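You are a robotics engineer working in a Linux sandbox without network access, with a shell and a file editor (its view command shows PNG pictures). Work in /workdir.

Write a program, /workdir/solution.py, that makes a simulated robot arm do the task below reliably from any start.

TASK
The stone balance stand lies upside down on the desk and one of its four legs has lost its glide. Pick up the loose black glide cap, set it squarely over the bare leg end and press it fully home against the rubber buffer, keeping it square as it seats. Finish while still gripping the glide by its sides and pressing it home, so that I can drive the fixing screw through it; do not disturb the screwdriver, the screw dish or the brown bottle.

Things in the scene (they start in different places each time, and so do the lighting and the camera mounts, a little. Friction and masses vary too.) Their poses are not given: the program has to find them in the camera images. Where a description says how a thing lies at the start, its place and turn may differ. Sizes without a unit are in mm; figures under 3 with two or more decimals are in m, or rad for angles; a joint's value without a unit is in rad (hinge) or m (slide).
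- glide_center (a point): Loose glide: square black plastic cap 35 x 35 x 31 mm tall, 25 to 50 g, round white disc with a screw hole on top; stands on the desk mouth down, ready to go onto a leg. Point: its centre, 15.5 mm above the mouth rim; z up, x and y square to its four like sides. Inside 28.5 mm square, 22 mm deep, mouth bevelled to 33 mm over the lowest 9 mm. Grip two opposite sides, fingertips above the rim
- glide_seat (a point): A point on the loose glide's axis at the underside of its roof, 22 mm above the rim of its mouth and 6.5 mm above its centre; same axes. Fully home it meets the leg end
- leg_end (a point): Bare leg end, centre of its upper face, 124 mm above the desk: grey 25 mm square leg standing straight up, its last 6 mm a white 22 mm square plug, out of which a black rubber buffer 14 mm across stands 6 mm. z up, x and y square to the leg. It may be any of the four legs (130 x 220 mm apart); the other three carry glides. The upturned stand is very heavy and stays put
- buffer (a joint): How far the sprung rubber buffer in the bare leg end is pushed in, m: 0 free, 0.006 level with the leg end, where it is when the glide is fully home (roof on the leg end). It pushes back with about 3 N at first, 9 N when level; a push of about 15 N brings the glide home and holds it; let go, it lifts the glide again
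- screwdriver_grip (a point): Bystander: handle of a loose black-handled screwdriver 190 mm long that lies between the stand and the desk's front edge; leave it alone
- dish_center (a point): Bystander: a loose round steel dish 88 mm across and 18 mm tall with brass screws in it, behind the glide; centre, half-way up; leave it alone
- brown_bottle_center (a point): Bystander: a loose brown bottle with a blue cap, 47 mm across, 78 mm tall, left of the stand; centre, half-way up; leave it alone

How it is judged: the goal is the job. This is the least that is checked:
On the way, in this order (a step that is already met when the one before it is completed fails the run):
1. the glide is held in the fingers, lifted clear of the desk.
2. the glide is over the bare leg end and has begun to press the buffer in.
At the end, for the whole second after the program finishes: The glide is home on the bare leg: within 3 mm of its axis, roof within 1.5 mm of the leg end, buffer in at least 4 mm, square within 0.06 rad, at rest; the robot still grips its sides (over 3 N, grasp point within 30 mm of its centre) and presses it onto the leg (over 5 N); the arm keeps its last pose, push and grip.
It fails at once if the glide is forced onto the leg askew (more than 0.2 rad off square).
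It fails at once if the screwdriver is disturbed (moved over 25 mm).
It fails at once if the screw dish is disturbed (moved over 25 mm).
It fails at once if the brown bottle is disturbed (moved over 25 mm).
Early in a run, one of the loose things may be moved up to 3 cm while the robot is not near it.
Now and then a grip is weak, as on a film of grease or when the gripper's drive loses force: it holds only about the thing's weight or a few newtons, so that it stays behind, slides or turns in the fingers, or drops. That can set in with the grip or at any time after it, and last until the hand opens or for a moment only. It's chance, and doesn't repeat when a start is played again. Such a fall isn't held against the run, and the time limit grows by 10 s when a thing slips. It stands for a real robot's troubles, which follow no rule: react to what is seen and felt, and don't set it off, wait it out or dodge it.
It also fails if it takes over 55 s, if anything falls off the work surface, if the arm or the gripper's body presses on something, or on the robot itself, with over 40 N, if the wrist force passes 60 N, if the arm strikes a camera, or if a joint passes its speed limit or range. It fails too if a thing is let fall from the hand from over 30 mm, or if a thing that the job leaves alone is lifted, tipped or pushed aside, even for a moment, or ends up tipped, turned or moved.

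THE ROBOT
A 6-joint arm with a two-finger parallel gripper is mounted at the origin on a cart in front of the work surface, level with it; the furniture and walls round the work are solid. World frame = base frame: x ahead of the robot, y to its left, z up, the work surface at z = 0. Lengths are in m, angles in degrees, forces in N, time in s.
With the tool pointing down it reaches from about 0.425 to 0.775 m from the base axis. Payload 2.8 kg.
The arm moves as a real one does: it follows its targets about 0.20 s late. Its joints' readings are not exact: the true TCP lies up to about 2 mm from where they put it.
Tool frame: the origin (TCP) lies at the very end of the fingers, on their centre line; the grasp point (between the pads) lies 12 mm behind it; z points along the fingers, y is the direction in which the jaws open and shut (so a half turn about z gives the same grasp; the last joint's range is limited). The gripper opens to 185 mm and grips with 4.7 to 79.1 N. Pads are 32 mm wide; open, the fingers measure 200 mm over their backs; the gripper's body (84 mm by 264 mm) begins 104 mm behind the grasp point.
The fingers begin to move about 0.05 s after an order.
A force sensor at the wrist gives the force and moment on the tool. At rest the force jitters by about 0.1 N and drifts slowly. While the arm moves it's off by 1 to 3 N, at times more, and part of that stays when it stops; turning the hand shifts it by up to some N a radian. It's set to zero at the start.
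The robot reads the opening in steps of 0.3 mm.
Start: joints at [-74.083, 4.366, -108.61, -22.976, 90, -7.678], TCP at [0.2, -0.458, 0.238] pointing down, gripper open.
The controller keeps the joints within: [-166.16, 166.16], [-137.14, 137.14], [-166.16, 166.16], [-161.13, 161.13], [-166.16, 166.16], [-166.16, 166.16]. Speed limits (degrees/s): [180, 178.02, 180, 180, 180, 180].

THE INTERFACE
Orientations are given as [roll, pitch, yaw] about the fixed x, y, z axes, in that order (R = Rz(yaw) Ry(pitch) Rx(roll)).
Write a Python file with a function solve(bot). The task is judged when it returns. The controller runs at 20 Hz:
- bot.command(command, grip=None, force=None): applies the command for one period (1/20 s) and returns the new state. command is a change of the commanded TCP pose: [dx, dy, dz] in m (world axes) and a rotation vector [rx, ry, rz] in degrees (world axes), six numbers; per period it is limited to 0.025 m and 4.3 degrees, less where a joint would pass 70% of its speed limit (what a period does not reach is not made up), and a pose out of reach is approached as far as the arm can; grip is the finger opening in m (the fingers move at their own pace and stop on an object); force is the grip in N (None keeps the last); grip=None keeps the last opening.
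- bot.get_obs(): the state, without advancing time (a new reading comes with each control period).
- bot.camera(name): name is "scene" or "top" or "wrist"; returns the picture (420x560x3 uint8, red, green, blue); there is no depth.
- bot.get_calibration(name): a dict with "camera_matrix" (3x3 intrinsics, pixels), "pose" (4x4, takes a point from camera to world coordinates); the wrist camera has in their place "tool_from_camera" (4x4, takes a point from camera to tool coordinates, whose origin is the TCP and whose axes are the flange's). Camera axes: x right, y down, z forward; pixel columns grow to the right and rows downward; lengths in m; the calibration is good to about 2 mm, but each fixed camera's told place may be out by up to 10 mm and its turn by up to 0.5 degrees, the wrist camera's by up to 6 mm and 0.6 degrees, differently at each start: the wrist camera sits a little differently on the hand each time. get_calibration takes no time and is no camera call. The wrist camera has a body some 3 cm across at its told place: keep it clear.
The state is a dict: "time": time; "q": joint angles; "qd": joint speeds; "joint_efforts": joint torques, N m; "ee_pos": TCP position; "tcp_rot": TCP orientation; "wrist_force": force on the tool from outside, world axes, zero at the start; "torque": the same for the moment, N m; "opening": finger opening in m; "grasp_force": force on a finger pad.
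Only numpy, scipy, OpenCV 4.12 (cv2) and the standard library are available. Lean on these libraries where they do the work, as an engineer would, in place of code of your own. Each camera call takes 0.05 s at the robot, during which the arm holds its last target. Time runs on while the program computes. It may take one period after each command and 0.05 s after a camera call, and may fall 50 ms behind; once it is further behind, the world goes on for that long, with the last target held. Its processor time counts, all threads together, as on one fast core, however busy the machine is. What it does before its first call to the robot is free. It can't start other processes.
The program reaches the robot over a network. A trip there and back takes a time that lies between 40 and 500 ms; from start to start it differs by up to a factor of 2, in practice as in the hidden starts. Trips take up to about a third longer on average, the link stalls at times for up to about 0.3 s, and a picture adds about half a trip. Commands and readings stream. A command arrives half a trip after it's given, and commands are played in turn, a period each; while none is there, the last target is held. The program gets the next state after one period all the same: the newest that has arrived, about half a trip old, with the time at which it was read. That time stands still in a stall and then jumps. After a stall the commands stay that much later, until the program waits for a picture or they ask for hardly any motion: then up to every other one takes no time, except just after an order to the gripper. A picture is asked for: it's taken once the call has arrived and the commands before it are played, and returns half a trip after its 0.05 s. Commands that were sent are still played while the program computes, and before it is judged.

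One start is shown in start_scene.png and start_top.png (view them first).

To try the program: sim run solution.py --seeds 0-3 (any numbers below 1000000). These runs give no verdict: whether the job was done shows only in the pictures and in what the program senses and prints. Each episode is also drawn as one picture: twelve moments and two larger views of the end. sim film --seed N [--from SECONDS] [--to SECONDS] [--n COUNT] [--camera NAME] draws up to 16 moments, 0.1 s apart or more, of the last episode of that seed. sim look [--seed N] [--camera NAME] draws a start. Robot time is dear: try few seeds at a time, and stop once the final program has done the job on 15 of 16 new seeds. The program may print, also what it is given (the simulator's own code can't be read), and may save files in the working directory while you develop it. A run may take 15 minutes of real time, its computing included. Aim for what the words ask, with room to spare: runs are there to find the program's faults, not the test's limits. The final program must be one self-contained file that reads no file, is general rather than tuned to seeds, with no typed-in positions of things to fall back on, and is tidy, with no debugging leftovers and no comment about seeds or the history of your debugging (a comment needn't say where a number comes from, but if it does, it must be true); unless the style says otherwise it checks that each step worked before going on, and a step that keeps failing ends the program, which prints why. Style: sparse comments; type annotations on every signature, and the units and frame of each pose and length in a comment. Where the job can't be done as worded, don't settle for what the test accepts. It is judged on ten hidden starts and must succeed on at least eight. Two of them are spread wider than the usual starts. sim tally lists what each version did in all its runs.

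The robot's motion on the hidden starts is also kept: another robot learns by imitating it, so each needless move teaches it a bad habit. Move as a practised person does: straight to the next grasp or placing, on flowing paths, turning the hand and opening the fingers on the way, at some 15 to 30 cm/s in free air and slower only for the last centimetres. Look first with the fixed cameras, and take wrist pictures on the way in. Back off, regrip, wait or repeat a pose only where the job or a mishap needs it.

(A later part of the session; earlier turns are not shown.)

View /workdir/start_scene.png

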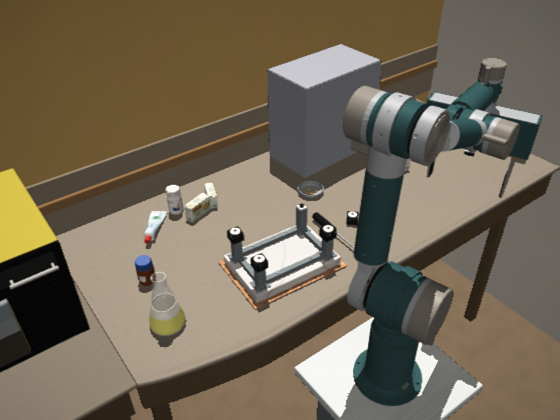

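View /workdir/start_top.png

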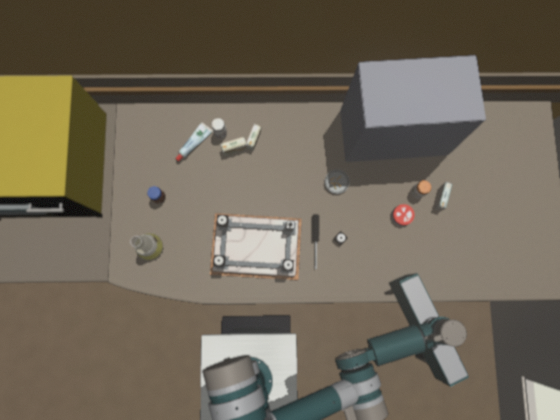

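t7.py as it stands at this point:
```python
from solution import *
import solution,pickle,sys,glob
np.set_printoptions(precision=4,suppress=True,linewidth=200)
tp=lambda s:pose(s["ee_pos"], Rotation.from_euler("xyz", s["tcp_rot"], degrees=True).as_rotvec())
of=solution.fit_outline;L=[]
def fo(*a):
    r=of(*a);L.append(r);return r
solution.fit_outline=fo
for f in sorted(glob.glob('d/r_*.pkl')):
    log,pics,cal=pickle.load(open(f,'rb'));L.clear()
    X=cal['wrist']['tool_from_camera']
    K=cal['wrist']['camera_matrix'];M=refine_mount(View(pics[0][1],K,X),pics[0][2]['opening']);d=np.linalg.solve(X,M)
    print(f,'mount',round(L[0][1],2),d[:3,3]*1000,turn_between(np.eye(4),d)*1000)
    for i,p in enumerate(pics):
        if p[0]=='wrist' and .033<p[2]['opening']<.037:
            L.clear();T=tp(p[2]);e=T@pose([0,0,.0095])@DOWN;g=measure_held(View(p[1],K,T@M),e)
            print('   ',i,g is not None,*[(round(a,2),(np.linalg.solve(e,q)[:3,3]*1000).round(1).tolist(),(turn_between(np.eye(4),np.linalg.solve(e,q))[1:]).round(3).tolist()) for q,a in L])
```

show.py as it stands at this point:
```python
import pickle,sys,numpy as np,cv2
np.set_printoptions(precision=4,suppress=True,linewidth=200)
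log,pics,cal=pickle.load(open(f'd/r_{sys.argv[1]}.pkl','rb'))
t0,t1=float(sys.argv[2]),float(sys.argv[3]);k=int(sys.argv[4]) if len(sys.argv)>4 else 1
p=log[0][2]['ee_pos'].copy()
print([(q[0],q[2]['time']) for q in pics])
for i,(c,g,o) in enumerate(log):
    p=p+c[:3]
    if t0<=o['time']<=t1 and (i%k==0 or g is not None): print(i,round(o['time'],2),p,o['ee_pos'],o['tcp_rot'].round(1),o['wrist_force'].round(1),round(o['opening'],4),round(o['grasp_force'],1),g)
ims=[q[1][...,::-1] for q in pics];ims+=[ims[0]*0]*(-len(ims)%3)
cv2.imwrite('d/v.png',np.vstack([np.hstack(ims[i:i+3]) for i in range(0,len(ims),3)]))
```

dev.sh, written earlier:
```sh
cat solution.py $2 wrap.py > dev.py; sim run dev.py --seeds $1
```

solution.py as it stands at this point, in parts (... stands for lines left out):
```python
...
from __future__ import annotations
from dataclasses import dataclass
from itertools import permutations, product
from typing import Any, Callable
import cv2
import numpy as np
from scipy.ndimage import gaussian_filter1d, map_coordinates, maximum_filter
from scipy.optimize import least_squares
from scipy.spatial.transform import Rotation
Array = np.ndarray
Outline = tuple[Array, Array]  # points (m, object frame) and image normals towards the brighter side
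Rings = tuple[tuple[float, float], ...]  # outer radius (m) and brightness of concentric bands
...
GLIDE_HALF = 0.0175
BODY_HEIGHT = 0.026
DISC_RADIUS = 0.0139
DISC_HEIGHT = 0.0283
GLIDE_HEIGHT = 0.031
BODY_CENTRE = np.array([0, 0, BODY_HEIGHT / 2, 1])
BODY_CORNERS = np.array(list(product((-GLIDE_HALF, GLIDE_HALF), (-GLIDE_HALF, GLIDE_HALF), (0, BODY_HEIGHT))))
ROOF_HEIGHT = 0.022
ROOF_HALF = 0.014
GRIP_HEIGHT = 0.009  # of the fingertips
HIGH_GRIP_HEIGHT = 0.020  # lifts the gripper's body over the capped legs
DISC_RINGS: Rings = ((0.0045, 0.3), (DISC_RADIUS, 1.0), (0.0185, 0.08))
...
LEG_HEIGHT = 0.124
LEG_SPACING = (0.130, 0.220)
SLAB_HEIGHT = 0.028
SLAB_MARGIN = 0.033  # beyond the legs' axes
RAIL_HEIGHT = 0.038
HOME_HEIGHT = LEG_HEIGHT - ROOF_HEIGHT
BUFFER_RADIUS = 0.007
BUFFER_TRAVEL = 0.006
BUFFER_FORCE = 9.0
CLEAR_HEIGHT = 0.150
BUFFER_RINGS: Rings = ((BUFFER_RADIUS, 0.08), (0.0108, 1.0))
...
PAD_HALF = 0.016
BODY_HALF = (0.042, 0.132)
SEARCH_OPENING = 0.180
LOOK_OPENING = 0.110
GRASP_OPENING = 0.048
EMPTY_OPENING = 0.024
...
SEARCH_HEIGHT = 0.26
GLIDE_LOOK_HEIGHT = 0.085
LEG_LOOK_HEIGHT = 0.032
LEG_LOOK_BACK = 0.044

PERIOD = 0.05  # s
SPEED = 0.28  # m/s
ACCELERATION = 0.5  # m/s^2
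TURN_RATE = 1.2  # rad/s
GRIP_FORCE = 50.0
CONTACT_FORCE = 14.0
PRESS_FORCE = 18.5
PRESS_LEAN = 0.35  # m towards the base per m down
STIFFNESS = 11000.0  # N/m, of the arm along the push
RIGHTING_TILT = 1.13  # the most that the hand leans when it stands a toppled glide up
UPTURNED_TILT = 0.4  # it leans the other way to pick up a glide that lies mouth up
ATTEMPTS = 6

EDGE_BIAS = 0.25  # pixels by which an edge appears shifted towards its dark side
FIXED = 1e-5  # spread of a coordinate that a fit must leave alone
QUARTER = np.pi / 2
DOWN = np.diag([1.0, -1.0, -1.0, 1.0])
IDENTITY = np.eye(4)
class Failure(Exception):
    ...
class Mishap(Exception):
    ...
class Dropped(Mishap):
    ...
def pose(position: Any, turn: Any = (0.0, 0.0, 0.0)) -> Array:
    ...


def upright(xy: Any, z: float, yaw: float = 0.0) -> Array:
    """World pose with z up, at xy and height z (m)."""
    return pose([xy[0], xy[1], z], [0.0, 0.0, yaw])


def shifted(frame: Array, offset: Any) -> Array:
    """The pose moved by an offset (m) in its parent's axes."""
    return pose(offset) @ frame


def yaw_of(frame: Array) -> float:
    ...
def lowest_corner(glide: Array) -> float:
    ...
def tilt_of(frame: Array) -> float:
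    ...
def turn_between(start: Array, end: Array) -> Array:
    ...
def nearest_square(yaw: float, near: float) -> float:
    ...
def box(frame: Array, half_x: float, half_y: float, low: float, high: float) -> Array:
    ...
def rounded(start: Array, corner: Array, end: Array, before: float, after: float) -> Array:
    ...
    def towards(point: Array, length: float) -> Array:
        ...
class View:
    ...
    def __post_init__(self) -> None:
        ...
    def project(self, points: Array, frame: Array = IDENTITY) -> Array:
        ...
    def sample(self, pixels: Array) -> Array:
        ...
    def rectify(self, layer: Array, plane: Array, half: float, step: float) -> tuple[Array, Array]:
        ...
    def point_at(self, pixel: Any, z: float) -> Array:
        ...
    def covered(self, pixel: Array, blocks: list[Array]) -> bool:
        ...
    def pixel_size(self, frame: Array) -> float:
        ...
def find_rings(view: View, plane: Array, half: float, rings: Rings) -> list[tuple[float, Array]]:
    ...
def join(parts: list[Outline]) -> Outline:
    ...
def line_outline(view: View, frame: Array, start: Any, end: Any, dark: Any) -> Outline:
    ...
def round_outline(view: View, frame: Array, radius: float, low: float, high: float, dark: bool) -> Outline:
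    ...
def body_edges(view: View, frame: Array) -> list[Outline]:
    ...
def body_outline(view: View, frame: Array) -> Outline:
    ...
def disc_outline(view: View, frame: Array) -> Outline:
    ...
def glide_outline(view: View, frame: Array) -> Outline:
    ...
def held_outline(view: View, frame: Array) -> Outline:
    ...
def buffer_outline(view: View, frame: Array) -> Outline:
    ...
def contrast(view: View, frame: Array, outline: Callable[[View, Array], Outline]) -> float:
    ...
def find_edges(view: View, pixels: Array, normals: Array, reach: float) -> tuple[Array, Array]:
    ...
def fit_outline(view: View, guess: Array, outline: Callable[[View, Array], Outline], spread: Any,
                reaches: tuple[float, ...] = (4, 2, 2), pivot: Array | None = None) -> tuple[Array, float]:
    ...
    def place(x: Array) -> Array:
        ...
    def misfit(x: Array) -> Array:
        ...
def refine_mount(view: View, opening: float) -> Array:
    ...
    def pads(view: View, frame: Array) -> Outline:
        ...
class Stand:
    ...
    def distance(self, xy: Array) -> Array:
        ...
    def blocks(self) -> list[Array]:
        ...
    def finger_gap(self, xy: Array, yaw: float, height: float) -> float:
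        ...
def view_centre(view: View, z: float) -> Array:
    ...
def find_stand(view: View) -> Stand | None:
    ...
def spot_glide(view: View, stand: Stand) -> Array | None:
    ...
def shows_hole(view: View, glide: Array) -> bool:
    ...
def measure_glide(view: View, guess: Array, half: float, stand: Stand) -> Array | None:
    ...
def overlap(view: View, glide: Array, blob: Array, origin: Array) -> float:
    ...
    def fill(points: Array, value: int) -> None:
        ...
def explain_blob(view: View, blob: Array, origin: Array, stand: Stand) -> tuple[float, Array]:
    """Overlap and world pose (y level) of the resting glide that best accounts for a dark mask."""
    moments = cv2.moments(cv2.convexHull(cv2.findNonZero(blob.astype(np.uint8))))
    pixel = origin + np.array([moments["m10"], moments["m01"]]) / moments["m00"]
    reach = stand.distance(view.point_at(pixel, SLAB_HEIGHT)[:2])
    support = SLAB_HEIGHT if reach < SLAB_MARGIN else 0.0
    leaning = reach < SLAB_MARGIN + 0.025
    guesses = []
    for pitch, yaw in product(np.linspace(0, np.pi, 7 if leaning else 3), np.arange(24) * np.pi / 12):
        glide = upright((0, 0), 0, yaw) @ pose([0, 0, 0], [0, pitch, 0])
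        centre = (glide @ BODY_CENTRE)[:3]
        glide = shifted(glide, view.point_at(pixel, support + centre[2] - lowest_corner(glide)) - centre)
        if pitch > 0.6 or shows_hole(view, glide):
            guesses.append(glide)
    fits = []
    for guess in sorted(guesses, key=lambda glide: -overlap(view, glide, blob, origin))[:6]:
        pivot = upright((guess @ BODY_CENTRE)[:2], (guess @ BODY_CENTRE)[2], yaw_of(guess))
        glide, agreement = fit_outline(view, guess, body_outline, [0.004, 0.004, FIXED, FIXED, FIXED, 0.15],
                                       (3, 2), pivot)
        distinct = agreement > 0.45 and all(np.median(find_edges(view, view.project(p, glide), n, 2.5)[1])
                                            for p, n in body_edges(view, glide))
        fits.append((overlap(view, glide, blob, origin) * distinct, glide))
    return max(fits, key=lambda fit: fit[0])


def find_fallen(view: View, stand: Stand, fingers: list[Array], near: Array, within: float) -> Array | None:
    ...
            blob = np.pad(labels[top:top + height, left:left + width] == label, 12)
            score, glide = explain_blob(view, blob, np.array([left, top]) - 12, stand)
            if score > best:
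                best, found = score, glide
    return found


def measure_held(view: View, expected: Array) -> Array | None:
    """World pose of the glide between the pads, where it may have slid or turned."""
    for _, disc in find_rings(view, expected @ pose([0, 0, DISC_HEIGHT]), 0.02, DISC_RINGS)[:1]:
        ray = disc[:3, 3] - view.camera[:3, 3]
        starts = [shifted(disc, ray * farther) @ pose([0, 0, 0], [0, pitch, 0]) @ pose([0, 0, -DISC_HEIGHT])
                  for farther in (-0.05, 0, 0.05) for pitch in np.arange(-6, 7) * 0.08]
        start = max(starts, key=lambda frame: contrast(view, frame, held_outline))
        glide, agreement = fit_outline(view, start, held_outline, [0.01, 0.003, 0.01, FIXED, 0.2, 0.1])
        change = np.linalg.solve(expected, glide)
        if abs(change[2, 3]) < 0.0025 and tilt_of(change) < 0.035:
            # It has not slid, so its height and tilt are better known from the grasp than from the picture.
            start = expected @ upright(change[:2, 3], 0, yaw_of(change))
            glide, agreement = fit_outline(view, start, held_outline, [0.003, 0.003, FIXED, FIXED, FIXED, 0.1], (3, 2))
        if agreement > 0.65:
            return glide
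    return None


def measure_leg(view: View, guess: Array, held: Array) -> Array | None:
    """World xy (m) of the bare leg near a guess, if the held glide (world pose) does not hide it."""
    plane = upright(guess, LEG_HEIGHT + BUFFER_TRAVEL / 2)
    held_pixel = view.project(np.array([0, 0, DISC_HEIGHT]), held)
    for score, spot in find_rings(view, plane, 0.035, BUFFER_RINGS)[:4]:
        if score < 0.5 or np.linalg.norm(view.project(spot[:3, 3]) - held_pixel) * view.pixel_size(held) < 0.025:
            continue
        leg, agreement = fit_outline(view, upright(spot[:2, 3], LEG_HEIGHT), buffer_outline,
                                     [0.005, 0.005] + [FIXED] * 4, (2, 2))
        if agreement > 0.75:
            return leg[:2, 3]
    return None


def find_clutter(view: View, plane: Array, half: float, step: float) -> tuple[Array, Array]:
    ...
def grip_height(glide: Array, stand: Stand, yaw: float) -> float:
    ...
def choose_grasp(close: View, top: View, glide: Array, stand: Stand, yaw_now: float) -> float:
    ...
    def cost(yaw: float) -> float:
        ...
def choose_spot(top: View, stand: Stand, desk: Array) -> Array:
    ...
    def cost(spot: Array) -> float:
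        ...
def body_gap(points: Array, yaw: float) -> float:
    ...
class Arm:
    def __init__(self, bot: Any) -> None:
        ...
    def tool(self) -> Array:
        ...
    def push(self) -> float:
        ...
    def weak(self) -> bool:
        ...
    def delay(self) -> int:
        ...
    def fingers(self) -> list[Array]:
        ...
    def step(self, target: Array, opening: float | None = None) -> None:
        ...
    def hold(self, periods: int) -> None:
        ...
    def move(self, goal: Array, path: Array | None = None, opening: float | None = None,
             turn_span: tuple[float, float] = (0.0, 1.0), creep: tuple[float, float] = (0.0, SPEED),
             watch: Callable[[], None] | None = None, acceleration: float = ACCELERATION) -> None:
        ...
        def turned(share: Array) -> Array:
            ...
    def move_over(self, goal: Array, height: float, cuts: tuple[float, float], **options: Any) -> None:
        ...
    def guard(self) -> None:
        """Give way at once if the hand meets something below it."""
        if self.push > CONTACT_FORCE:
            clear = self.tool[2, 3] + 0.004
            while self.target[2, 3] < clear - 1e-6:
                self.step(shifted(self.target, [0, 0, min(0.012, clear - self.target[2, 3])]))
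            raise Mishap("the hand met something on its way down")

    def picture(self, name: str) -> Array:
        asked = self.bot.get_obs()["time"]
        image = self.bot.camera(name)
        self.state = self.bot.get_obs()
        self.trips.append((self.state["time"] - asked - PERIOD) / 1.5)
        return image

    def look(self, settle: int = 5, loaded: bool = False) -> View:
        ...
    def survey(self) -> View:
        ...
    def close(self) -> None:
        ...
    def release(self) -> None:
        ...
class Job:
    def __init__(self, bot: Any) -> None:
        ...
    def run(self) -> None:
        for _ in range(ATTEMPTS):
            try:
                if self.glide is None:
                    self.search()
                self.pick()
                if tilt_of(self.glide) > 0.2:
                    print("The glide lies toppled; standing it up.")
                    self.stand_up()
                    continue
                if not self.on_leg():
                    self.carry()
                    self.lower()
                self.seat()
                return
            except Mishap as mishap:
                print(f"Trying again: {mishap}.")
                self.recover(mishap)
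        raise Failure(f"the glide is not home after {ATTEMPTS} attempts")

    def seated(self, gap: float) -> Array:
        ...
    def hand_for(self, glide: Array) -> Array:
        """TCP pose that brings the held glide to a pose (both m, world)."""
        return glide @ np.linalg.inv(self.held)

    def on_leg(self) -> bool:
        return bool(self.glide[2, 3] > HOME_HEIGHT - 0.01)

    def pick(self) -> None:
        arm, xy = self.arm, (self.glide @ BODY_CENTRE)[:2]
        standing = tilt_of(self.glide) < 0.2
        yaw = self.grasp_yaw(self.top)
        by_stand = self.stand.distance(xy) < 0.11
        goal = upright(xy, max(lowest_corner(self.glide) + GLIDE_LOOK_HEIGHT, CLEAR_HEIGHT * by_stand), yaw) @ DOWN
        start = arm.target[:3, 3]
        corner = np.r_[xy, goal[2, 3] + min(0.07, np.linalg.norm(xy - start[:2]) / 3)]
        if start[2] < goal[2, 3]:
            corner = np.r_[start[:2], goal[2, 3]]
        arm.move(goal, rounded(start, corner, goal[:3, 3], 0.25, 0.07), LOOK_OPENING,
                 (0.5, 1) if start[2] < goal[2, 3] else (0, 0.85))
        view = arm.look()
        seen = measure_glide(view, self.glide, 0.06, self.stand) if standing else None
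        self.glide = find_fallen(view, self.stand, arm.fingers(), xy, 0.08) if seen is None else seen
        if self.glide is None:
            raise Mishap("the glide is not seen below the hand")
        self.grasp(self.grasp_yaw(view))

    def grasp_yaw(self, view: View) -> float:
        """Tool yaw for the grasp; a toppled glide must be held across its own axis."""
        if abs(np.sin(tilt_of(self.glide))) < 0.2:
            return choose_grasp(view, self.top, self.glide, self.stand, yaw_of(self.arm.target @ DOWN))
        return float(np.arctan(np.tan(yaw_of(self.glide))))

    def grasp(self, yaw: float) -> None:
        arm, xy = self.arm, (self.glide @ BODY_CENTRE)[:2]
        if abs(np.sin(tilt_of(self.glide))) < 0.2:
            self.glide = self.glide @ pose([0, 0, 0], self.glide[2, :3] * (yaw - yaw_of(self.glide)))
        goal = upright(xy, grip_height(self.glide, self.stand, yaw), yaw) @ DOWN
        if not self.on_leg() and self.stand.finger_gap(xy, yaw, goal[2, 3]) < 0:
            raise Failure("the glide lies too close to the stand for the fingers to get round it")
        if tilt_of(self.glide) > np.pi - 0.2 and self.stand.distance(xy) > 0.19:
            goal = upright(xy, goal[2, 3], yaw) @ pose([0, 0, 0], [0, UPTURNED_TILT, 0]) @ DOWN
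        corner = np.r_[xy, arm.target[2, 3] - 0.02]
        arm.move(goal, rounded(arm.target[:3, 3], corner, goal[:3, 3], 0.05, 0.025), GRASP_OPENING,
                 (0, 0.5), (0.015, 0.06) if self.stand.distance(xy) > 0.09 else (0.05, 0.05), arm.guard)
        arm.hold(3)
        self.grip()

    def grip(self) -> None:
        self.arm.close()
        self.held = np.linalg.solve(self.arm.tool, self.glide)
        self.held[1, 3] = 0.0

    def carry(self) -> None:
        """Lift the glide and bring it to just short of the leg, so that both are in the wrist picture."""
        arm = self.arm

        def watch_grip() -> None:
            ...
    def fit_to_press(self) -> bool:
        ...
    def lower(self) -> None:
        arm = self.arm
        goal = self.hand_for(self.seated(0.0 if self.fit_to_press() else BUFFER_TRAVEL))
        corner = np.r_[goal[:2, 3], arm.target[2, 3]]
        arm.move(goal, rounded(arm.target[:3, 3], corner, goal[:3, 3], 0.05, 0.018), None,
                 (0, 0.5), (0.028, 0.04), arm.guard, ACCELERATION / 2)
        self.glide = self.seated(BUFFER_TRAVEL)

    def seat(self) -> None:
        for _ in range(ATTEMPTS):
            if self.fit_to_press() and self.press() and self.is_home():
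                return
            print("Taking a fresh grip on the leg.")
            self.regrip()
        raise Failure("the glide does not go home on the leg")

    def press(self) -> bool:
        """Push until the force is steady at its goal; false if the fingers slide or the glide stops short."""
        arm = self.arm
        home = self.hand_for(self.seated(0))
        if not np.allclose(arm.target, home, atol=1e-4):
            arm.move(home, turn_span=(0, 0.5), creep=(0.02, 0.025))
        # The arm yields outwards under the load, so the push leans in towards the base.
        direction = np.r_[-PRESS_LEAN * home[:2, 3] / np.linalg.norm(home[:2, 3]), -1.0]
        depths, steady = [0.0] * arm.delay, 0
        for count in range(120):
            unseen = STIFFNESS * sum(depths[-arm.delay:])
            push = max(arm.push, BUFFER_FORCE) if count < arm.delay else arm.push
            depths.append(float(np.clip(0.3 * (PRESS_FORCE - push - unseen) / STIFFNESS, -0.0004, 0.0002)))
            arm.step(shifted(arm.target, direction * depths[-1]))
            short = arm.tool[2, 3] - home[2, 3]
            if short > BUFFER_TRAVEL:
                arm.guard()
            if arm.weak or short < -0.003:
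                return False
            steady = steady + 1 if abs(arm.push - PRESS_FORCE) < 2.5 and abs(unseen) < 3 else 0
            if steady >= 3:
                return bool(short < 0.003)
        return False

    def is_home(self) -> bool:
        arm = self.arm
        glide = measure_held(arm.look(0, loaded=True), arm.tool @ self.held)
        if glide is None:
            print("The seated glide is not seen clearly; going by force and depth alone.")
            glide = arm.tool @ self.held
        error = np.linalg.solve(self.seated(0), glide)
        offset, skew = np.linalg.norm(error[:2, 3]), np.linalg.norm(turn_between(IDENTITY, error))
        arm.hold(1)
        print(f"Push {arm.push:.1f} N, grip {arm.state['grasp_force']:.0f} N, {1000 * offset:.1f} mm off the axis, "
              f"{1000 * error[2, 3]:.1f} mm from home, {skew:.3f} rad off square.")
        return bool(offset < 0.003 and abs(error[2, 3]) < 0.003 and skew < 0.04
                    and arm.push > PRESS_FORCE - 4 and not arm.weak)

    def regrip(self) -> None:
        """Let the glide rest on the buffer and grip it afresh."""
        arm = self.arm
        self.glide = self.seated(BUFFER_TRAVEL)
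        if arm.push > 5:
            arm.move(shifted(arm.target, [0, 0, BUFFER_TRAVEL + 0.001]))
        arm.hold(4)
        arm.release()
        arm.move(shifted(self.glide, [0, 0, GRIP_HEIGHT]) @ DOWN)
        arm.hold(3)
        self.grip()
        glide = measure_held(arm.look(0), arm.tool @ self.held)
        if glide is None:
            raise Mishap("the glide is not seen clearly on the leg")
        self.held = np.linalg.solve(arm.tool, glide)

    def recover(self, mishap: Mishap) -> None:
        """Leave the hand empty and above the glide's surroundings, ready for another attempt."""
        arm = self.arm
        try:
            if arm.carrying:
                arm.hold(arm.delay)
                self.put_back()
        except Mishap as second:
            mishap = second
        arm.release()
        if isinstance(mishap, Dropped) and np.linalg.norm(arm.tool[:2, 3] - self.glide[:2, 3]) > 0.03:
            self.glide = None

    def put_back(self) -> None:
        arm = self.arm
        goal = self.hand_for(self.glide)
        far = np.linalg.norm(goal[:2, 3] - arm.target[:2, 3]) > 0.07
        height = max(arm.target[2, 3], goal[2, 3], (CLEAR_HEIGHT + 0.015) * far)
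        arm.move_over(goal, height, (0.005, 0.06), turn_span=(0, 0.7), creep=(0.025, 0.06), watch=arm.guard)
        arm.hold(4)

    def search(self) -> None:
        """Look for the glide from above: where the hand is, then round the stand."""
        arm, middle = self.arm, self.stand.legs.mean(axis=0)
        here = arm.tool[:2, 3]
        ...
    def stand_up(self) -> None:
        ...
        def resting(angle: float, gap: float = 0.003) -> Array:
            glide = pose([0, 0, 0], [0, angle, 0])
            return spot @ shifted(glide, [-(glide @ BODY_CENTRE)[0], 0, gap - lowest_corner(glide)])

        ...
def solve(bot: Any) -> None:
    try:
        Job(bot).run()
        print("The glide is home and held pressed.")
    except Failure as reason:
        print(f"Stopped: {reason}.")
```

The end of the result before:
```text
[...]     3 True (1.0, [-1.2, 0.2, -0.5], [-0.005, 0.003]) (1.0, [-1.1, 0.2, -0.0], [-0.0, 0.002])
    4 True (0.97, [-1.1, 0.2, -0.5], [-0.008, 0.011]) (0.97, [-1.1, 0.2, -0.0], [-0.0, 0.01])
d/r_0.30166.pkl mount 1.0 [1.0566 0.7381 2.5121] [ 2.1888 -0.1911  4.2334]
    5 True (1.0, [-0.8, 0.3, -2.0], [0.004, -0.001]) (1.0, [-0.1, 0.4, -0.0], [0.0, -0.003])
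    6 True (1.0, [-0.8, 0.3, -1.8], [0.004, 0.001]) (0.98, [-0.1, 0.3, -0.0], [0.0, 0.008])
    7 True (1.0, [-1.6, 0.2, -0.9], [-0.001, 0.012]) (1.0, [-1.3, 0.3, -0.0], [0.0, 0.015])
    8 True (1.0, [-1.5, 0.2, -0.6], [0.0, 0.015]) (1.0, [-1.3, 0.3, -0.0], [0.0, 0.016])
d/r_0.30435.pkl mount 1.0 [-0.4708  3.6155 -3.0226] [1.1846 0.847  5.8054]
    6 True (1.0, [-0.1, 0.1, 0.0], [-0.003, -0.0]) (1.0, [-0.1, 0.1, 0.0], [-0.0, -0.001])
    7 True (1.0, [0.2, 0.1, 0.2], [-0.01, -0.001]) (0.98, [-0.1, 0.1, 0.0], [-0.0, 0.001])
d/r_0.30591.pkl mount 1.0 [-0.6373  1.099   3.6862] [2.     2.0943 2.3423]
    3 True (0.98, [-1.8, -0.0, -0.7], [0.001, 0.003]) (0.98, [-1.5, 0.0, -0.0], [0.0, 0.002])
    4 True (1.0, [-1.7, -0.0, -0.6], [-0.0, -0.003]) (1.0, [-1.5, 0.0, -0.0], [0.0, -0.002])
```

```bash
cd /workdir; python3 - <<'E'
s=open('solution.py').read()
def rep(a,b):
    global s
    assert s.count(a)==1,a
    s=s.replace(a,b)
def between(a,b,new):
    global s
    s=s[:s.index(a)]+new+s[s.index(b):]
between("def measure_held","def measure_leg",'''def measure_held(view: View, expected: Array) -> Array | None:
    """World pose of the glide between the pads, where it may have slid or turned."""
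    discs = find_rings(view, expected @ pose([0, 0, DISC_HEIGHT]), 0.02, DISC_RINGS)
    if not discs:
        return None
    disc = discs[0][1]
    ray = disc[:3, 3] - view.camera[:3, 3]
    glide, best = None, 0.68
    for pitch, farther in product((0, -0.15, 0.15, -0.3, 0.3, -0.45, 0.45), (0, 0.05)):
        start = shifted(disc, ray * farther) @ pitched(pitch) @ pose([0, 0, -DISC_HEIGHT])
        fit, agreement = fit_outline(view, start, held_outline, [0.01, 0.003, 0.01, FIXED, 0.2, 0.1])
        if agreement > best + 0.05 * (glide is not None):
            glide, best = fit, agreement
        if best > 0.9:
            break
    if glide is None:
        return None
    change = np.linalg.solve(expected, glide)
    if abs(change[2, 3]) > 0.003 or tilt_of(change) > 0.035:
        return glide
    # It has not slid, so its height and tilt are better known from the grasp than from the picture.
    start = expected @ upright(change[:2, 3], 0, yaw_of(change))
    return fit_outline(view, start, held_outline, [0.003, 0.003, FIXED, FIXED, FIXED, 0.1], (3, 2))[0]


''')
rep('''def shifted''','''def pitched(angle: float) -> Array:
    return pose([0.0, 0.0, 0.0], [0.0, angle, 0.0])


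def shifted''')
rep("pose([0, 0, 0], [0, pitch, 0])","pitched(pitch)")
rep("pose([0, 0, 0], [0, UPTURNED_TILT, 0])","pitched(UPTURNED_TILT)")
rep("pose([0, 0, 0], [0, angle, 0])","pitched(angle)")
rep("PRESS_FORCE = 18.5","PRESS_FORCE = 20.0")
rep("PRESS_LEAN = 0.35","PRESS_START = 0.0005  # m short of home, where force control takes over\nPRESS_LEAN = 0.5")
between("    def guard","    def picture",'''    def back_off(self) -> None:
        """Take back at once whatever descent has been commanded but not yet made."""
        clear = self.tool[2, 3] + 0.004
        while self.target[2, 3] < clear - 1e-6:
            self.step(shifted(self.target, [0, 0, min(0.012, clear - self.target[2, 3])]))

    def guard(self) -> None:
        if self.push > CONTACT_FORCE:
            self.back_off()
            raise Mishap("the hand met something on its way down")

''')
between("    def pick","    def grip(self)",'''    def pick(self) -> None:
        """Look at the glide from close above, then grip it."""
        arm, xy = self.arm, (self.glide @ BODY_CENTRE)[:2]
        start, standing = arm.target[:3, 3], tilt_of(self.glide) < LEVEL
        astride = standing and np.linalg.norm(xy - start[:2]) < 0.006 and start[2] < self.glide[2, 3] + BODY_HEIGHT
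        if not astride:
            height = max(lowest_corner(self.glide) + GLIDE_LOOK_HEIGHT, CLEAR_HEIGHT * (self.stand.distance(xy) < 0.11))
            goal = upright(xy, height, self.grasp_yaw(self.top)) @ DOWN
            if start[2] < height:
                corner, turn_span = np.r_[start[:2], height], (0.5, 1.0)
            else:
                corner, turn_span = np.r_[xy, height + min(0.07, np.linalg.norm(xy - start[:2]) / 3)], (0.0, 0.85)
            arm.move(goal, rounded(start, corner, goal[:3, 3], 0.25, 0.07), LOOK_OPENING, turn_span)
        view = arm.look(0 if astride else 5)
        seen = measure_glide(view, self.glide, 0.01 if astride else 0.06, self.stand) if standing else None
        if seen is None and not astride:
            seen = find_fallen(view, self.stand, arm.fingers(), xy, 0.08)
        self.glide = seen
        if seen is None:
            raise Mishap("the glide is not seen below the hand")
        self.grasp(nearest_square(yaw_of(seen), yaw_of(arm.target @ DOWN)) if astride else self.grasp_yaw(view))

    def grasp_yaw(self, view: View) -> float:
        """Tool yaw for the grasp; a glide on its side must be held across its own axis."""
        if np.sin(tilt_of(self.glide)) < LEVEL:
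            return choose_grasp(view, self.top, self.glide, self.stand, yaw_of(self.arm.target @ DOWN))
        return float(np.arctan(np.tan(yaw_of(self.glide))))

    def grasp(self, yaw: float) -> None:
        arm, xy, tilt = self.arm, (self.glide @ BODY_CENTRE)[:2], tilt_of(self.glide)
        room = self.stand.distance(xy)
        if np.sin(tilt) < LEVEL:
            self.glide = self.glide @ pose([0, 0, 0], self.glide[2, :3] * (yaw - yaw_of(self.glide)))
        height = grip_height(self.glide, self.stand, yaw)
        if not self.on_leg() and self.stand.finger_gap(xy, yaw, height) < 0:
            raise Failure("the glide lies too close to the stand for the fingers to get round it")
        lean = UPTURNED_TILT if tilt > np.pi - LEVEL and room > 0.19 else 0.0
        goal = upright(xy, height, yaw) @ pitched(lean) @ DOWN
        corner = np.r_[xy, max(height, arm.target[2, 3] - 0.02)]
        arm.move(goal, rounded(arm.target[:3, 3], corner, goal[:3, 3], 0.05, 0.025), GRASP_OPENING,
                 (0, 0.5), (0.015, 0.06) if room > 0.09 else (0.05, 0.05), arm.guard)
        arm.hold(3)
        self.grip()

''')
rep("if tilt_of(self.glide) > 0.2:","if tilt_of(self.glide) > LEVEL:")
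rep("ATTEMPTS = 6","LEVEL = 0.2  # a glide tilted less than this counts as standing\nATTEMPTS = 6")
rep("self.seated(0.0 if self.fit_to_press()","self.seated(PRESS_START if self.fit_to_press()")
between("        self.glide = self.seated(BUFFER_TRAVEL)\n\n    def seat","    def put_back",'''
    def seat(self) -> None:
        for _ in range(ATTEMPTS):
            if self.fit_to_press():
                start = self.hand_for(self.seated(PRESS_START))
                if not np.allclose(self.arm.target, start, atol=1e-4):
                    self.arm.move(start, turn_span=(0, 0.5), creep=(0.02, 0.025))
                if self.press(BUFFER_FORCE) and self.looks_home() and self.press():
                    return
            print("Taking a fresh grip on the leg.")
            self.regrip()
        raise Failure("the glide does not go home on the leg")

    def press(self, expected: float = 0.0) -> bool:
        """Push on until the force is reached; false if the fingers slide or the glide stops short of home.

        expected is the force that commands already sent will bring.
        """
        arm, home = self.arm, self.hand_for(self.seated(0))
        # The arm yields outwards under the load, so the push leans in towards the base.
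        direction = np.r_[-PRESS_LEAN * home[:2, 3] / np.linalg.norm(home[:2, 3]), -1.0]
        depths = [0.0] * arm.delay
        for count in range(120):
            short = arm.tool[2, 3] - home[2, 3]
            if short > BUFFER_TRAVEL:
                arm.guard()
            if arm.weak or short < -0.004:
                return False
            unseen = STIFFNESS * sum(depths[-arm.delay:])
            in_transit = expected > 0 and count < arm.delay
            if -3.5 < arm.push - PRESS_FORCE < 8 and abs(unseen) < 4 and not in_transit:
                return bool(short < 0.004)
            lacking = PRESS_FORCE - max(arm.push, expected * in_transit) - unseen
            depths.append(0.0 if -5 < lacking < 0 else float(np.clip(0.3 * lacking / STIFFNESS, -0.0004, 0.0002)))
            arm.step(shifted(arm.target, direction * depths[-1]))
        return False

    def looks_home(self) -> bool:
        arm = self.arm
        glide = measure_held(arm.look(0, loaded=True), arm.tool @ self.held)
        if glide is None:
            print("The seated glide is not seen clearly; going by force and depth alone.")
            glide = arm.tool @ self.held
        error = np.linalg.solve(self.seated(0), glide)
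        offset, skew = np.linalg.norm(error[:2, 3]), np.linalg.norm(turn_between(IDENTITY, error))
        print(f"The glide sits {1000 * offset:.1f} mm off the leg's axis, {1000 * error[2, 3]:.1f} mm from home "
              f"and {skew:.3f} rad off square.")
        arm.hold(1)
        return bool(offset < 0.003 and abs(error[2, 3]) < 0.004 and skew < 0.04)

    def regrip(self) -> None:
        """Let the glide rest on the buffer and grip it afresh."""
        arm = self.arm
        self.glide = self.seated(BUFFER_TRAVEL)
        arm.move(self.hand_for(self.glide))
        arm.hold(3)
        arm.release()
        arm.move(shifted(self.glide, [0, 0, GRIP_HEIGHT]) @ DOWN)
        arm.hold(3)
        self.grip()
        glide = measure_held(arm.look(0), arm.tool @ self.held)
        if glide is None:
            raise Mishap("the glide is not seen clearly on the leg")
        self.held = np.linalg.solve(arm.tool, glide)

    def recover(self, mishap: Mishap) -> None:
        """Leave the hand empty and open, ready for another attempt."""
        arm = self.arm
        try:
            if arm.carrying:
                arm.hold(arm.delay)
                self.put_back()
        except Mishap as second:
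            mishap = second
        if isinstance(mishap, Dropped):
            if np.linalg.norm(arm.tool[:2, 3] - self.glide[:2, 3]) > 0.03:
                self.glide = None
            arm.step(arm.target, GRASP_OPENING)
            arm.back_off()
        arm.release()

''')
rep('''        Job(bot).run()
        print("The glide is home and held pressed.")
''','''        job = Job(bot)
        job.run()
        print(f"The glide is home, pressed with {job.arm.push:.1f} N and gripped with "
              f"{job.arm.state['grasp_force']:.0f} N.")
''')
open('solution.py','w').write(s)
E
python3 t7.py | grep -v mount | cut -c1-150; sh dev.sh 100-103
```

```text
    5 True (1.0, [0.8, 0.1, 1.0], [-0.001, 0.004]) (1.0, [0.5, 0.1, 0.0], [-0.0, 0.003])
    6 True (1.0, [0.1, 0.1, -0.6], [-0.003, -0.005]) (1.0, [0.2, 0.1, -0.0], [-0.0, -0.004])
    7 True (1.0, [0.2, 0.1, -0.4], [-0.005, -0.002]) (1.0, [0.2, 0.1, -0.0], [-0.0, -0.002])
    6 True (1.0, [-0.6, -0.0, -1.0], [0.003, -0.008]) (0.97, [-0.2, 0.0, -0.0], [0.0, -0.009])
    7 True (0.98, [-0.1, -0.0, -0.4], [-0.008, -0.004]) (0.98, [-0.2, 0.0, -0.0], [-0.0, -0.003])
    6 True (1.0, [-0.4, 0.1, 0.5], [-0.009, 0.005]) (1.0, [-0.7, 0.0, 0.0], [-0.0, 0.003])
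    7 True (0.97, [-0.2, 0.1, 0.7], [-0.014, 0.014]) (0.97, [-0.7, 0.0, 0.0], [-0.0, 0.008])
    7 True (1.0, [-0.5, -0.0, -0.8], [0.004, -0.005]) (1.0, [-0.2, 0.0, -0.0], [0.0, -0.004])
    8 True (1.0, [-0.4, -0.0, -0.8], [-0.0, -0.001]) (1.0, [-0.1, 0.0, -0.0], [0.0, 0.001])
    6 True (1.0, [-2.5, 0.1, -12.2], [0.008, -0.006])
    7 True (1.0, [0.3, 0.1, -0.2], [-0.005, 0.001]) (1.0, [0.2, 0.1, -0.0], [-0.0, 0.001])
    8 True (1.0, [0.2, 0.1, -0.1], [-0.002, 0.003]) (1.0, [0.2, 0.1, 0.0], [-0.0, 0.004])
    3 True (1.0, [-1.2, 0.2, -0.5], [-0.005, 0.003]) (1.0, [-1.1, 0.2, -0.0], [-0.0, 0.002])
    4 True (0.97, [-1.1, 0.2, -0.5], [-0.008, 0.011]) (0.97, [-1.1, 0.2, -0.0], [-0.0, 0.01])
    5 True (1.0, [-0.8, 0.3, -1.9], [0.004, -0.002]) (1.0, [-0.1, 0.4, -0.0], [0.0, -0.003])
    6 True (1.0, [-0.7, 0.2, -1.8], [0.003, 0.002]) (0.98, [-0.1, 0.3, -0.0], [0.0, 0.007])
    7 True (1.0, [-1.6, 0.2, -0.9], [-0.001, 0.012]) (1.0, [-1.3, 0.3, -0.0], [0.0, 0.015])
    8 True (1.0, [-1.5, 0.2, -0.6], [0.0, 0.015]) (1.0, [-1.3, 0.3, -0.0], [0.0, 0.016])
    6 True (1.0, [-0.1, 0.1, 0.0], [-0.003, -0.0]) (1.0, [-0.1, 0.1, 0.0], [-0.0, -0.001])
    7 True (1.0, [0.2, 0.1, 0.2], [-0.01, -0.001]) (0.98, [-0.1, 0.1, 0.0], [-0.0, 0.001])
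    3 True (0.98, [-1.8, -0.0, -0.7], [0.001, 0.003]) (0.98, [-1.5, 0.0, -0.0], [0.0, 0.003])
    4 True (1.0, [-1.7, -0.0, -0.6], [-0.0, -0.003]) (1.0, [-1.5, 0.0, -0.0], [0.0, -0.002])
seed 100: ran (14.67 s, 0.14 s of it while the program computed)
  peaks (forces smoothed over 0.04 s; joint_speed as a share of its limit): {'wrist_N': 19.93, 'joint_speed': 0.22}
  printed:
    The glide sits 1.2 mm off the leg's axis, -0.4 mm from home and 0.010 rad off square.
    The glide is home, pressed with 19.4 N and gripped with 50 N.
    log 0.27265 trip 0.24
seed 101: ran (29.5 s, 0.56 s of it while the program computed)
  peaks (forces smoothed over 0.04 s; joint_speed as a share of its limit): {'wrist_N': 20.41, 'joint_speed': 0.39}
  printed:
    Trying again: the held glide or the bare leg is not seen clearly.
    Trying again: the glide is not seen below the hand.
    Taking a fresh grip on the leg.
    The glide sits 0.5 mm off the leg's axis, -0.1 mm from home and 0.005 rad off square.
    The glide is home, pressed with 18.3 N and gripped with 50 N.
    log 0.28189 trip 0.22
seed 102: ran (15.04 s, 0.14 s of it while the program computed)
  peaks (forces smoothed over 0.04 s; joint_speed as a share of its limit): {'wrist_N': 19.67, 'joint_speed': 0.32}
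  printed:
    The glide sits 0.7 mm off the leg's axis, -0.9 mm from home and 0.007 rad off square.
    The glide is home, pressed with 18.2 N and gripped with 50 N.
    log 0.31127 trip 0.23
seed 103: ran (13.74 s, 0.14 s of it while the program computed)
  peaks (forces smoothed over 0.04 s; joint_speed as a share of its limit): {'wrist_N': 19.6, 'joint_speed': 0.28}
  printed:
    The glide sits 0.7 mm off the leg's axis, -0.6 mm from home and 0.007 rad off square.
    The glide is home, pressed with 17.8 N and gripped with 50 N.
    log 0.28849 trip 0.18
seed 100 drawn, picture: /workdir/pics/film_26_100.png
seed 101 drawn, picture: /workdir/pics/film_26_101.png
seed 102 drawn, picture: /workdir/pics/film_26_102.png
seed 103 drawn, picture: /workdir/pics/film_26_103.png
4 run
```

```bash
cd /workdir; python3 show.py 0.28189 4.5 17 5 | cut -c1-140; python3 t7.py | grep -A5 0.28189
```

View /workdir/d/v.png

```text
[('wrist', 0.2417), ('top', 0.5667), ('wrist', 3.6667), ('wrist', 7.7583), ('wrist', 9.1333), ('wrist', 12.625), ('wrist', 14.7667), ('wrist
70 4.62 [ 0.5756 -0.2529  0.0304] [ 0.5768 -0.2541  0.103 ] [180.   -0.1 -21.6] [-1.  -1.9  0.7] 0.048 0.0 None
75 4.87 [ 0.5756 -0.2529  0.0188] [ 0.5753 -0.2532  0.0552] [-180.     0.2  -21.3] [-2.  -2.  -0.1] 0.048 0.0 None
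80 5.12 [ 0.5756 -0.2529  0.0184] [ 0.5755 -0.2533  0.0307] [-180.     0.2  -21.2] [-1.5 -1.7  0. ] 0.048 0.0 None
81 5.17 [ 0.5756 -0.2529  0.0184] [ 0.5757 -0.2534  0.0278] [-180.     0.1  -21.2] [-1.6 -1.6 -0.1] 0.048 0.0 0.0
85 5.37 [ 0.5756 -0.2529  0.0184] [ 0.5756 -0.2536  0.0208] [180.    0.1 -21.2] [-1.8 -1.9 -0.4] 0.0477 0.0 None
90 5.62 [ 0.5756 -0.2529  0.0223] [ 0.5757 -0.2536  0.0195] [180.    0.1 -21.1] [-1.8 -1.6  0.7] 0.0343 50.0 None
95 5.87 [ 0.5747 -0.2524  0.0523] [ 0.5758 -0.2536  0.0195] [180.    0.1 -21.1] [-1.9 -1.8  1.4] 0.0343 50.0 None
100 6.12 [ 0.5668 -0.2475  0.1114] [ 0.5723 -0.2515  0.0315] [-179.9    0.6  -21.1] [-2.3 -1.9 -1.3] 0.0343 50.0 None
105 6.37 [ 0.5348 -0.2275  0.1671] [ 0.5698 -0.25    0.0768] [-179.9    0.5  -20.6] [-1.2 -1.  -0.6] 0.0343 50.0 None
110 6.62 [ 0.4852 -0.1964  0.1739] [ 0.556  -0.241   0.1419] [179.9  -0.2 -11.8] [-1.2 -3.1  0.8] 0.0343 50.0 None
115 6.87 [ 0.4593 -0.1802  0.1739] [ 0.5122 -0.2131  0.1738] [179.9  -0.1   2.9] [-2.6 -2.4  1.4] 0.0343 50.0 None
120 7.12 [ 0.4558 -0.1781  0.1739] [ 0.4727 -0.1882  0.1754] [-179.9    0.2   10.5] [-2.5 -2.9 -0. ] 0.0343 50.0 None
125 7.37 [ 0.4558 -0.1781  0.1739] [ 0.4583 -0.1793  0.1751] [-179.9    0.1   12. ] [-2.5 -3.  -0.4] 0.0343 50.0 None
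130 8.09 [ 0.4501 -0.1793  0.1769] [ 0.4559 -0.1785  0.1747] [180.    0.2  12.2] [-1.7 -3.1 -0.3] 0.0343 50.0 None
135 8.34 [ 0.4367 -0.1822  0.1838] [ 0.4553 -0.1782  0.1759] [179.9   0.1  12.3] [-1.2 -3.3 -0.9] 0.0343 50.0 None
140 8.59 [ 0.4363 -0.1823  0.184 ] [ 0.4434 -0.1806  0.1826] [179.9   0.1  12.3] [-2.3 -3.  -0.1] 0.0343 50.0 None
145 9.33 [ 0.4363 -0.1823  0.184 ] [ 0.4364 -0.1827  0.1847] [180.    0.2  12.2] [-1.7 -3.2 -0.3] 0.0343 50.0 None
150 9.58 [ 0.4363 -0.1823  0.184 ] [ 0.4364 -0.1828  0.1848] [180.    0.2  12.2] [-1.7 -3.1 -0.3] 0.0343 50.0 None
155 9.83 [ 0.4377 -0.183   0.184 ] [ 0.4364 -0.1828  0.1848] [180.    0.2  12.2] [-1.8 -3.1 -0.3] 0.0343 50.0 None
160 10.08 [ 0.459  -0.1939  0.184 ] [ 0.4363 -0.1828  0.1847] [180.    0.2  12.2] [-1.7 -3.1 -0.3] 0.0343 50.0 None
165 10.33 [ 0.5078 -0.2188  0.184 ] [ 0.445  -0.1879  0.1848] [180.    0.2  11.7] [-2.5 -2.8 -0.6] 0.0343 50.0 None
170 10.58 [ 0.5579 -0.2443  0.1533] [ 0.4791 -0.2075  0.1849] [180.    0.3   6.1] [-2.4 -2.9 -0.8] 0.0343 50.0 None
175 10.83 [ 0.572  -0.2515  0.0896] [ 0.5328 -0.2359  0.1768] [179.9   0.1  -7.9] [-0.8 -2.6  1.1] 0.0343 50.0 None
180 11.08 [ 0.5747 -0.2529  0.0501] [ 0.5625 -0.2514  0.1224] [179.9   0.4 -18.9] [-1.7 -2.8 -0.9] 0.0343 50.0 None
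185 11.33 [ 0.5751 -0.2531  0.0332] [ 0.5727 -0.2567  0.0715] [179.9   0.2 -21.1] [-2.4 -2.3 -0.3] 0.0343 50.0 None
190 11.58 [ 0.5752 -0.2532  0.02  ] [ 0.5745 -0.2568  0.0443] [179.9   0.1 -21.3] [-2.  -1.5 -0.2] 0.0343 50.0 None
195 11.83 [ 0.5752 -0.2532  0.0189] [ 0.5752 -0.2545  0.0279] [179.9   0.1 -21.2] [-1.7 -1.4 -0.3] 0.0343 50.0 None
198 11.98 [ 0.5752 -0.2532  0.0189] [ 0.575  -0.2538  0.0216] [179.9   0.2 -21.1] [-1.7 -1.5 -0.5] 0.0343 50.0 0.048
200 12.08 [ 0.5752 -0.2532  0.0189] [ 0.5753 -0.2537  0.0205] [179.9   0.1 -21.1] [-1.9 -1.5 -0.3] 0.0343 50.0 None
205 12.68 [ 0.5752 -0.2532  0.0189] [ 0.5754 -0.2536  0.0197] [180.    0.1 -21.1] [-1.7 -1.6  0.1] 0.048 0.0 0.048
206 12.72 [ 0.5752 -0.2532  0.0193] [ 0.5754 -0.2536  0.0197] [180.    0.1 -21.1] [-1.6 -1.5  0.1] 0.048 0.0 0.18
210 12.93 [ 0.5752 -0.2532  0.031 ] [ 0.5753 -0.2536  0.0197] [180.    0.1 -21.1] [-1.7 -1.4  0.1] 0.0484 0.0 None
215 13.18 [ 0.5752 -0.2532  0.0735] [ 0.5743 -0.253   0.0206] [180.    0.3 -21.1] [-1.6 -1.6 -0.8] 0.0883 0.0 None
220 13.43 [ 0.5752 -0.2532  0.1402] [ 0.5728 -0.2522  0.0472] [-180.     0.5  -21.1] [-1.9 -1.8 -0.1] 0.1354 0.0 None
225 13.68 [ 0.5752 -0.2532  0.2009] [ 0.5737 -0.2527  0.1025] [-180.     0.5  -19.1] [-2.3 -2.  -0.4] 0.1775 0.0 None
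230 13.93 [ 0.5752 -0.2531  0.2451] [ 0.5747 -0.2532  0.1671] [-179.9    0.3   -5.9] [-2.3 -2.2  0.6] 0.18 0.0 None
235 14.17 [ 0.5752 -0.2531  0.2589] [ 0.5751 -0.2532  0.2204] [-179.9    0.1    6.9] [-2.2 -3.4  0.9] 0.18 0.0 None
240 14.43 [ 0.5752 -0.2531  0.2591] [ 0.575  -0.2532  0.2519] [-180.     0.    11.4] [-1.7 -3.2  0.7] 0.18 0.0 None
241 14.94 [ 0.5751 -0.2531  0.2587] [ 0.5752 -0.2533  0.2594] [-180.     0.    12.2] [-1.8 -3.1  0. ] 0.18 0.0 0.11
245 15.14 [ 0.5729 -0.2525  0.2478] [ 0.5753 -0.2533  0.2597] [-180.     0.    12.2] [-1.7 -3.3  0.2] 0.1797 0.0 None
250 15.39 [ 0.5684 -0.2513  0.2249] [ 0.576  -0.2537  0.2588] [179.8  -0.2  12.9] [-1.5 -3.4  1.3] 0.1395 0.0 None
255 15.64 [ 0.565  -0.2504  0.2069] [ 0.572  -0.2514  0.2405] [179.8  -0.2  22.9] [-1.9 -3.9 -0.3] 0.1104 0.0 None
260 15.89 [ 0.561  -0.2494  0.1861] [ 0.5688 -0.2496  0.2223] [179.6  -0.2  39.4] [-1.7 -5.  -0.2] 0.1101 0.0 None
265 16.14 [ 0.5558 -0.248   0.1568] [ 0.5655 -0.249   0.2036] [179.5  -0.1  56.6] [-0.9 -4.9  0.5] 0.1101 0.0 None
270 16.39 [ 0.555  -0.2478  0.1504] [ 0.5608 -0.2478  0.1768] [179.5   0.   70. ] [-0.3 -4.9 -0.2] 0.1101 0.0 None
275 16.64 [ 0.555  -0.2478  0.1504] [ 0.5567 -0.2472  0.1567] [179.8  -0.   72.4] [-0.1 -5.4 -0.4] 0.1101 0.0 None
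d/r_0.28189.pkl mount 1.0 [-0.9887 -1.0082  2.2996] [4.0586 0.2189 5.372 ]
    3 True (1.0, [-22.9, -0.5, -10.7], [-0.001, 0.06])
    4 True (1.0, [-22.9, -0.5, -10.6], [-0.001, 0.061])
    8 True (1.0, [-0.1, 0.2, -11.2], [-0.002, -0.005])
    9 True (1.0, [-0.5, 0.2, -1.3], [-0.004, 0.0]) (1.0, [-0.1, 0.3, -0.0], [0.0, 0.0])
    10 True (1.0, [-0.4, 0.2, -1.0], [-0.004, 0.003]) (1.0, [-0.1, 0.3, -0.0], [-0.0, 0.001])
```

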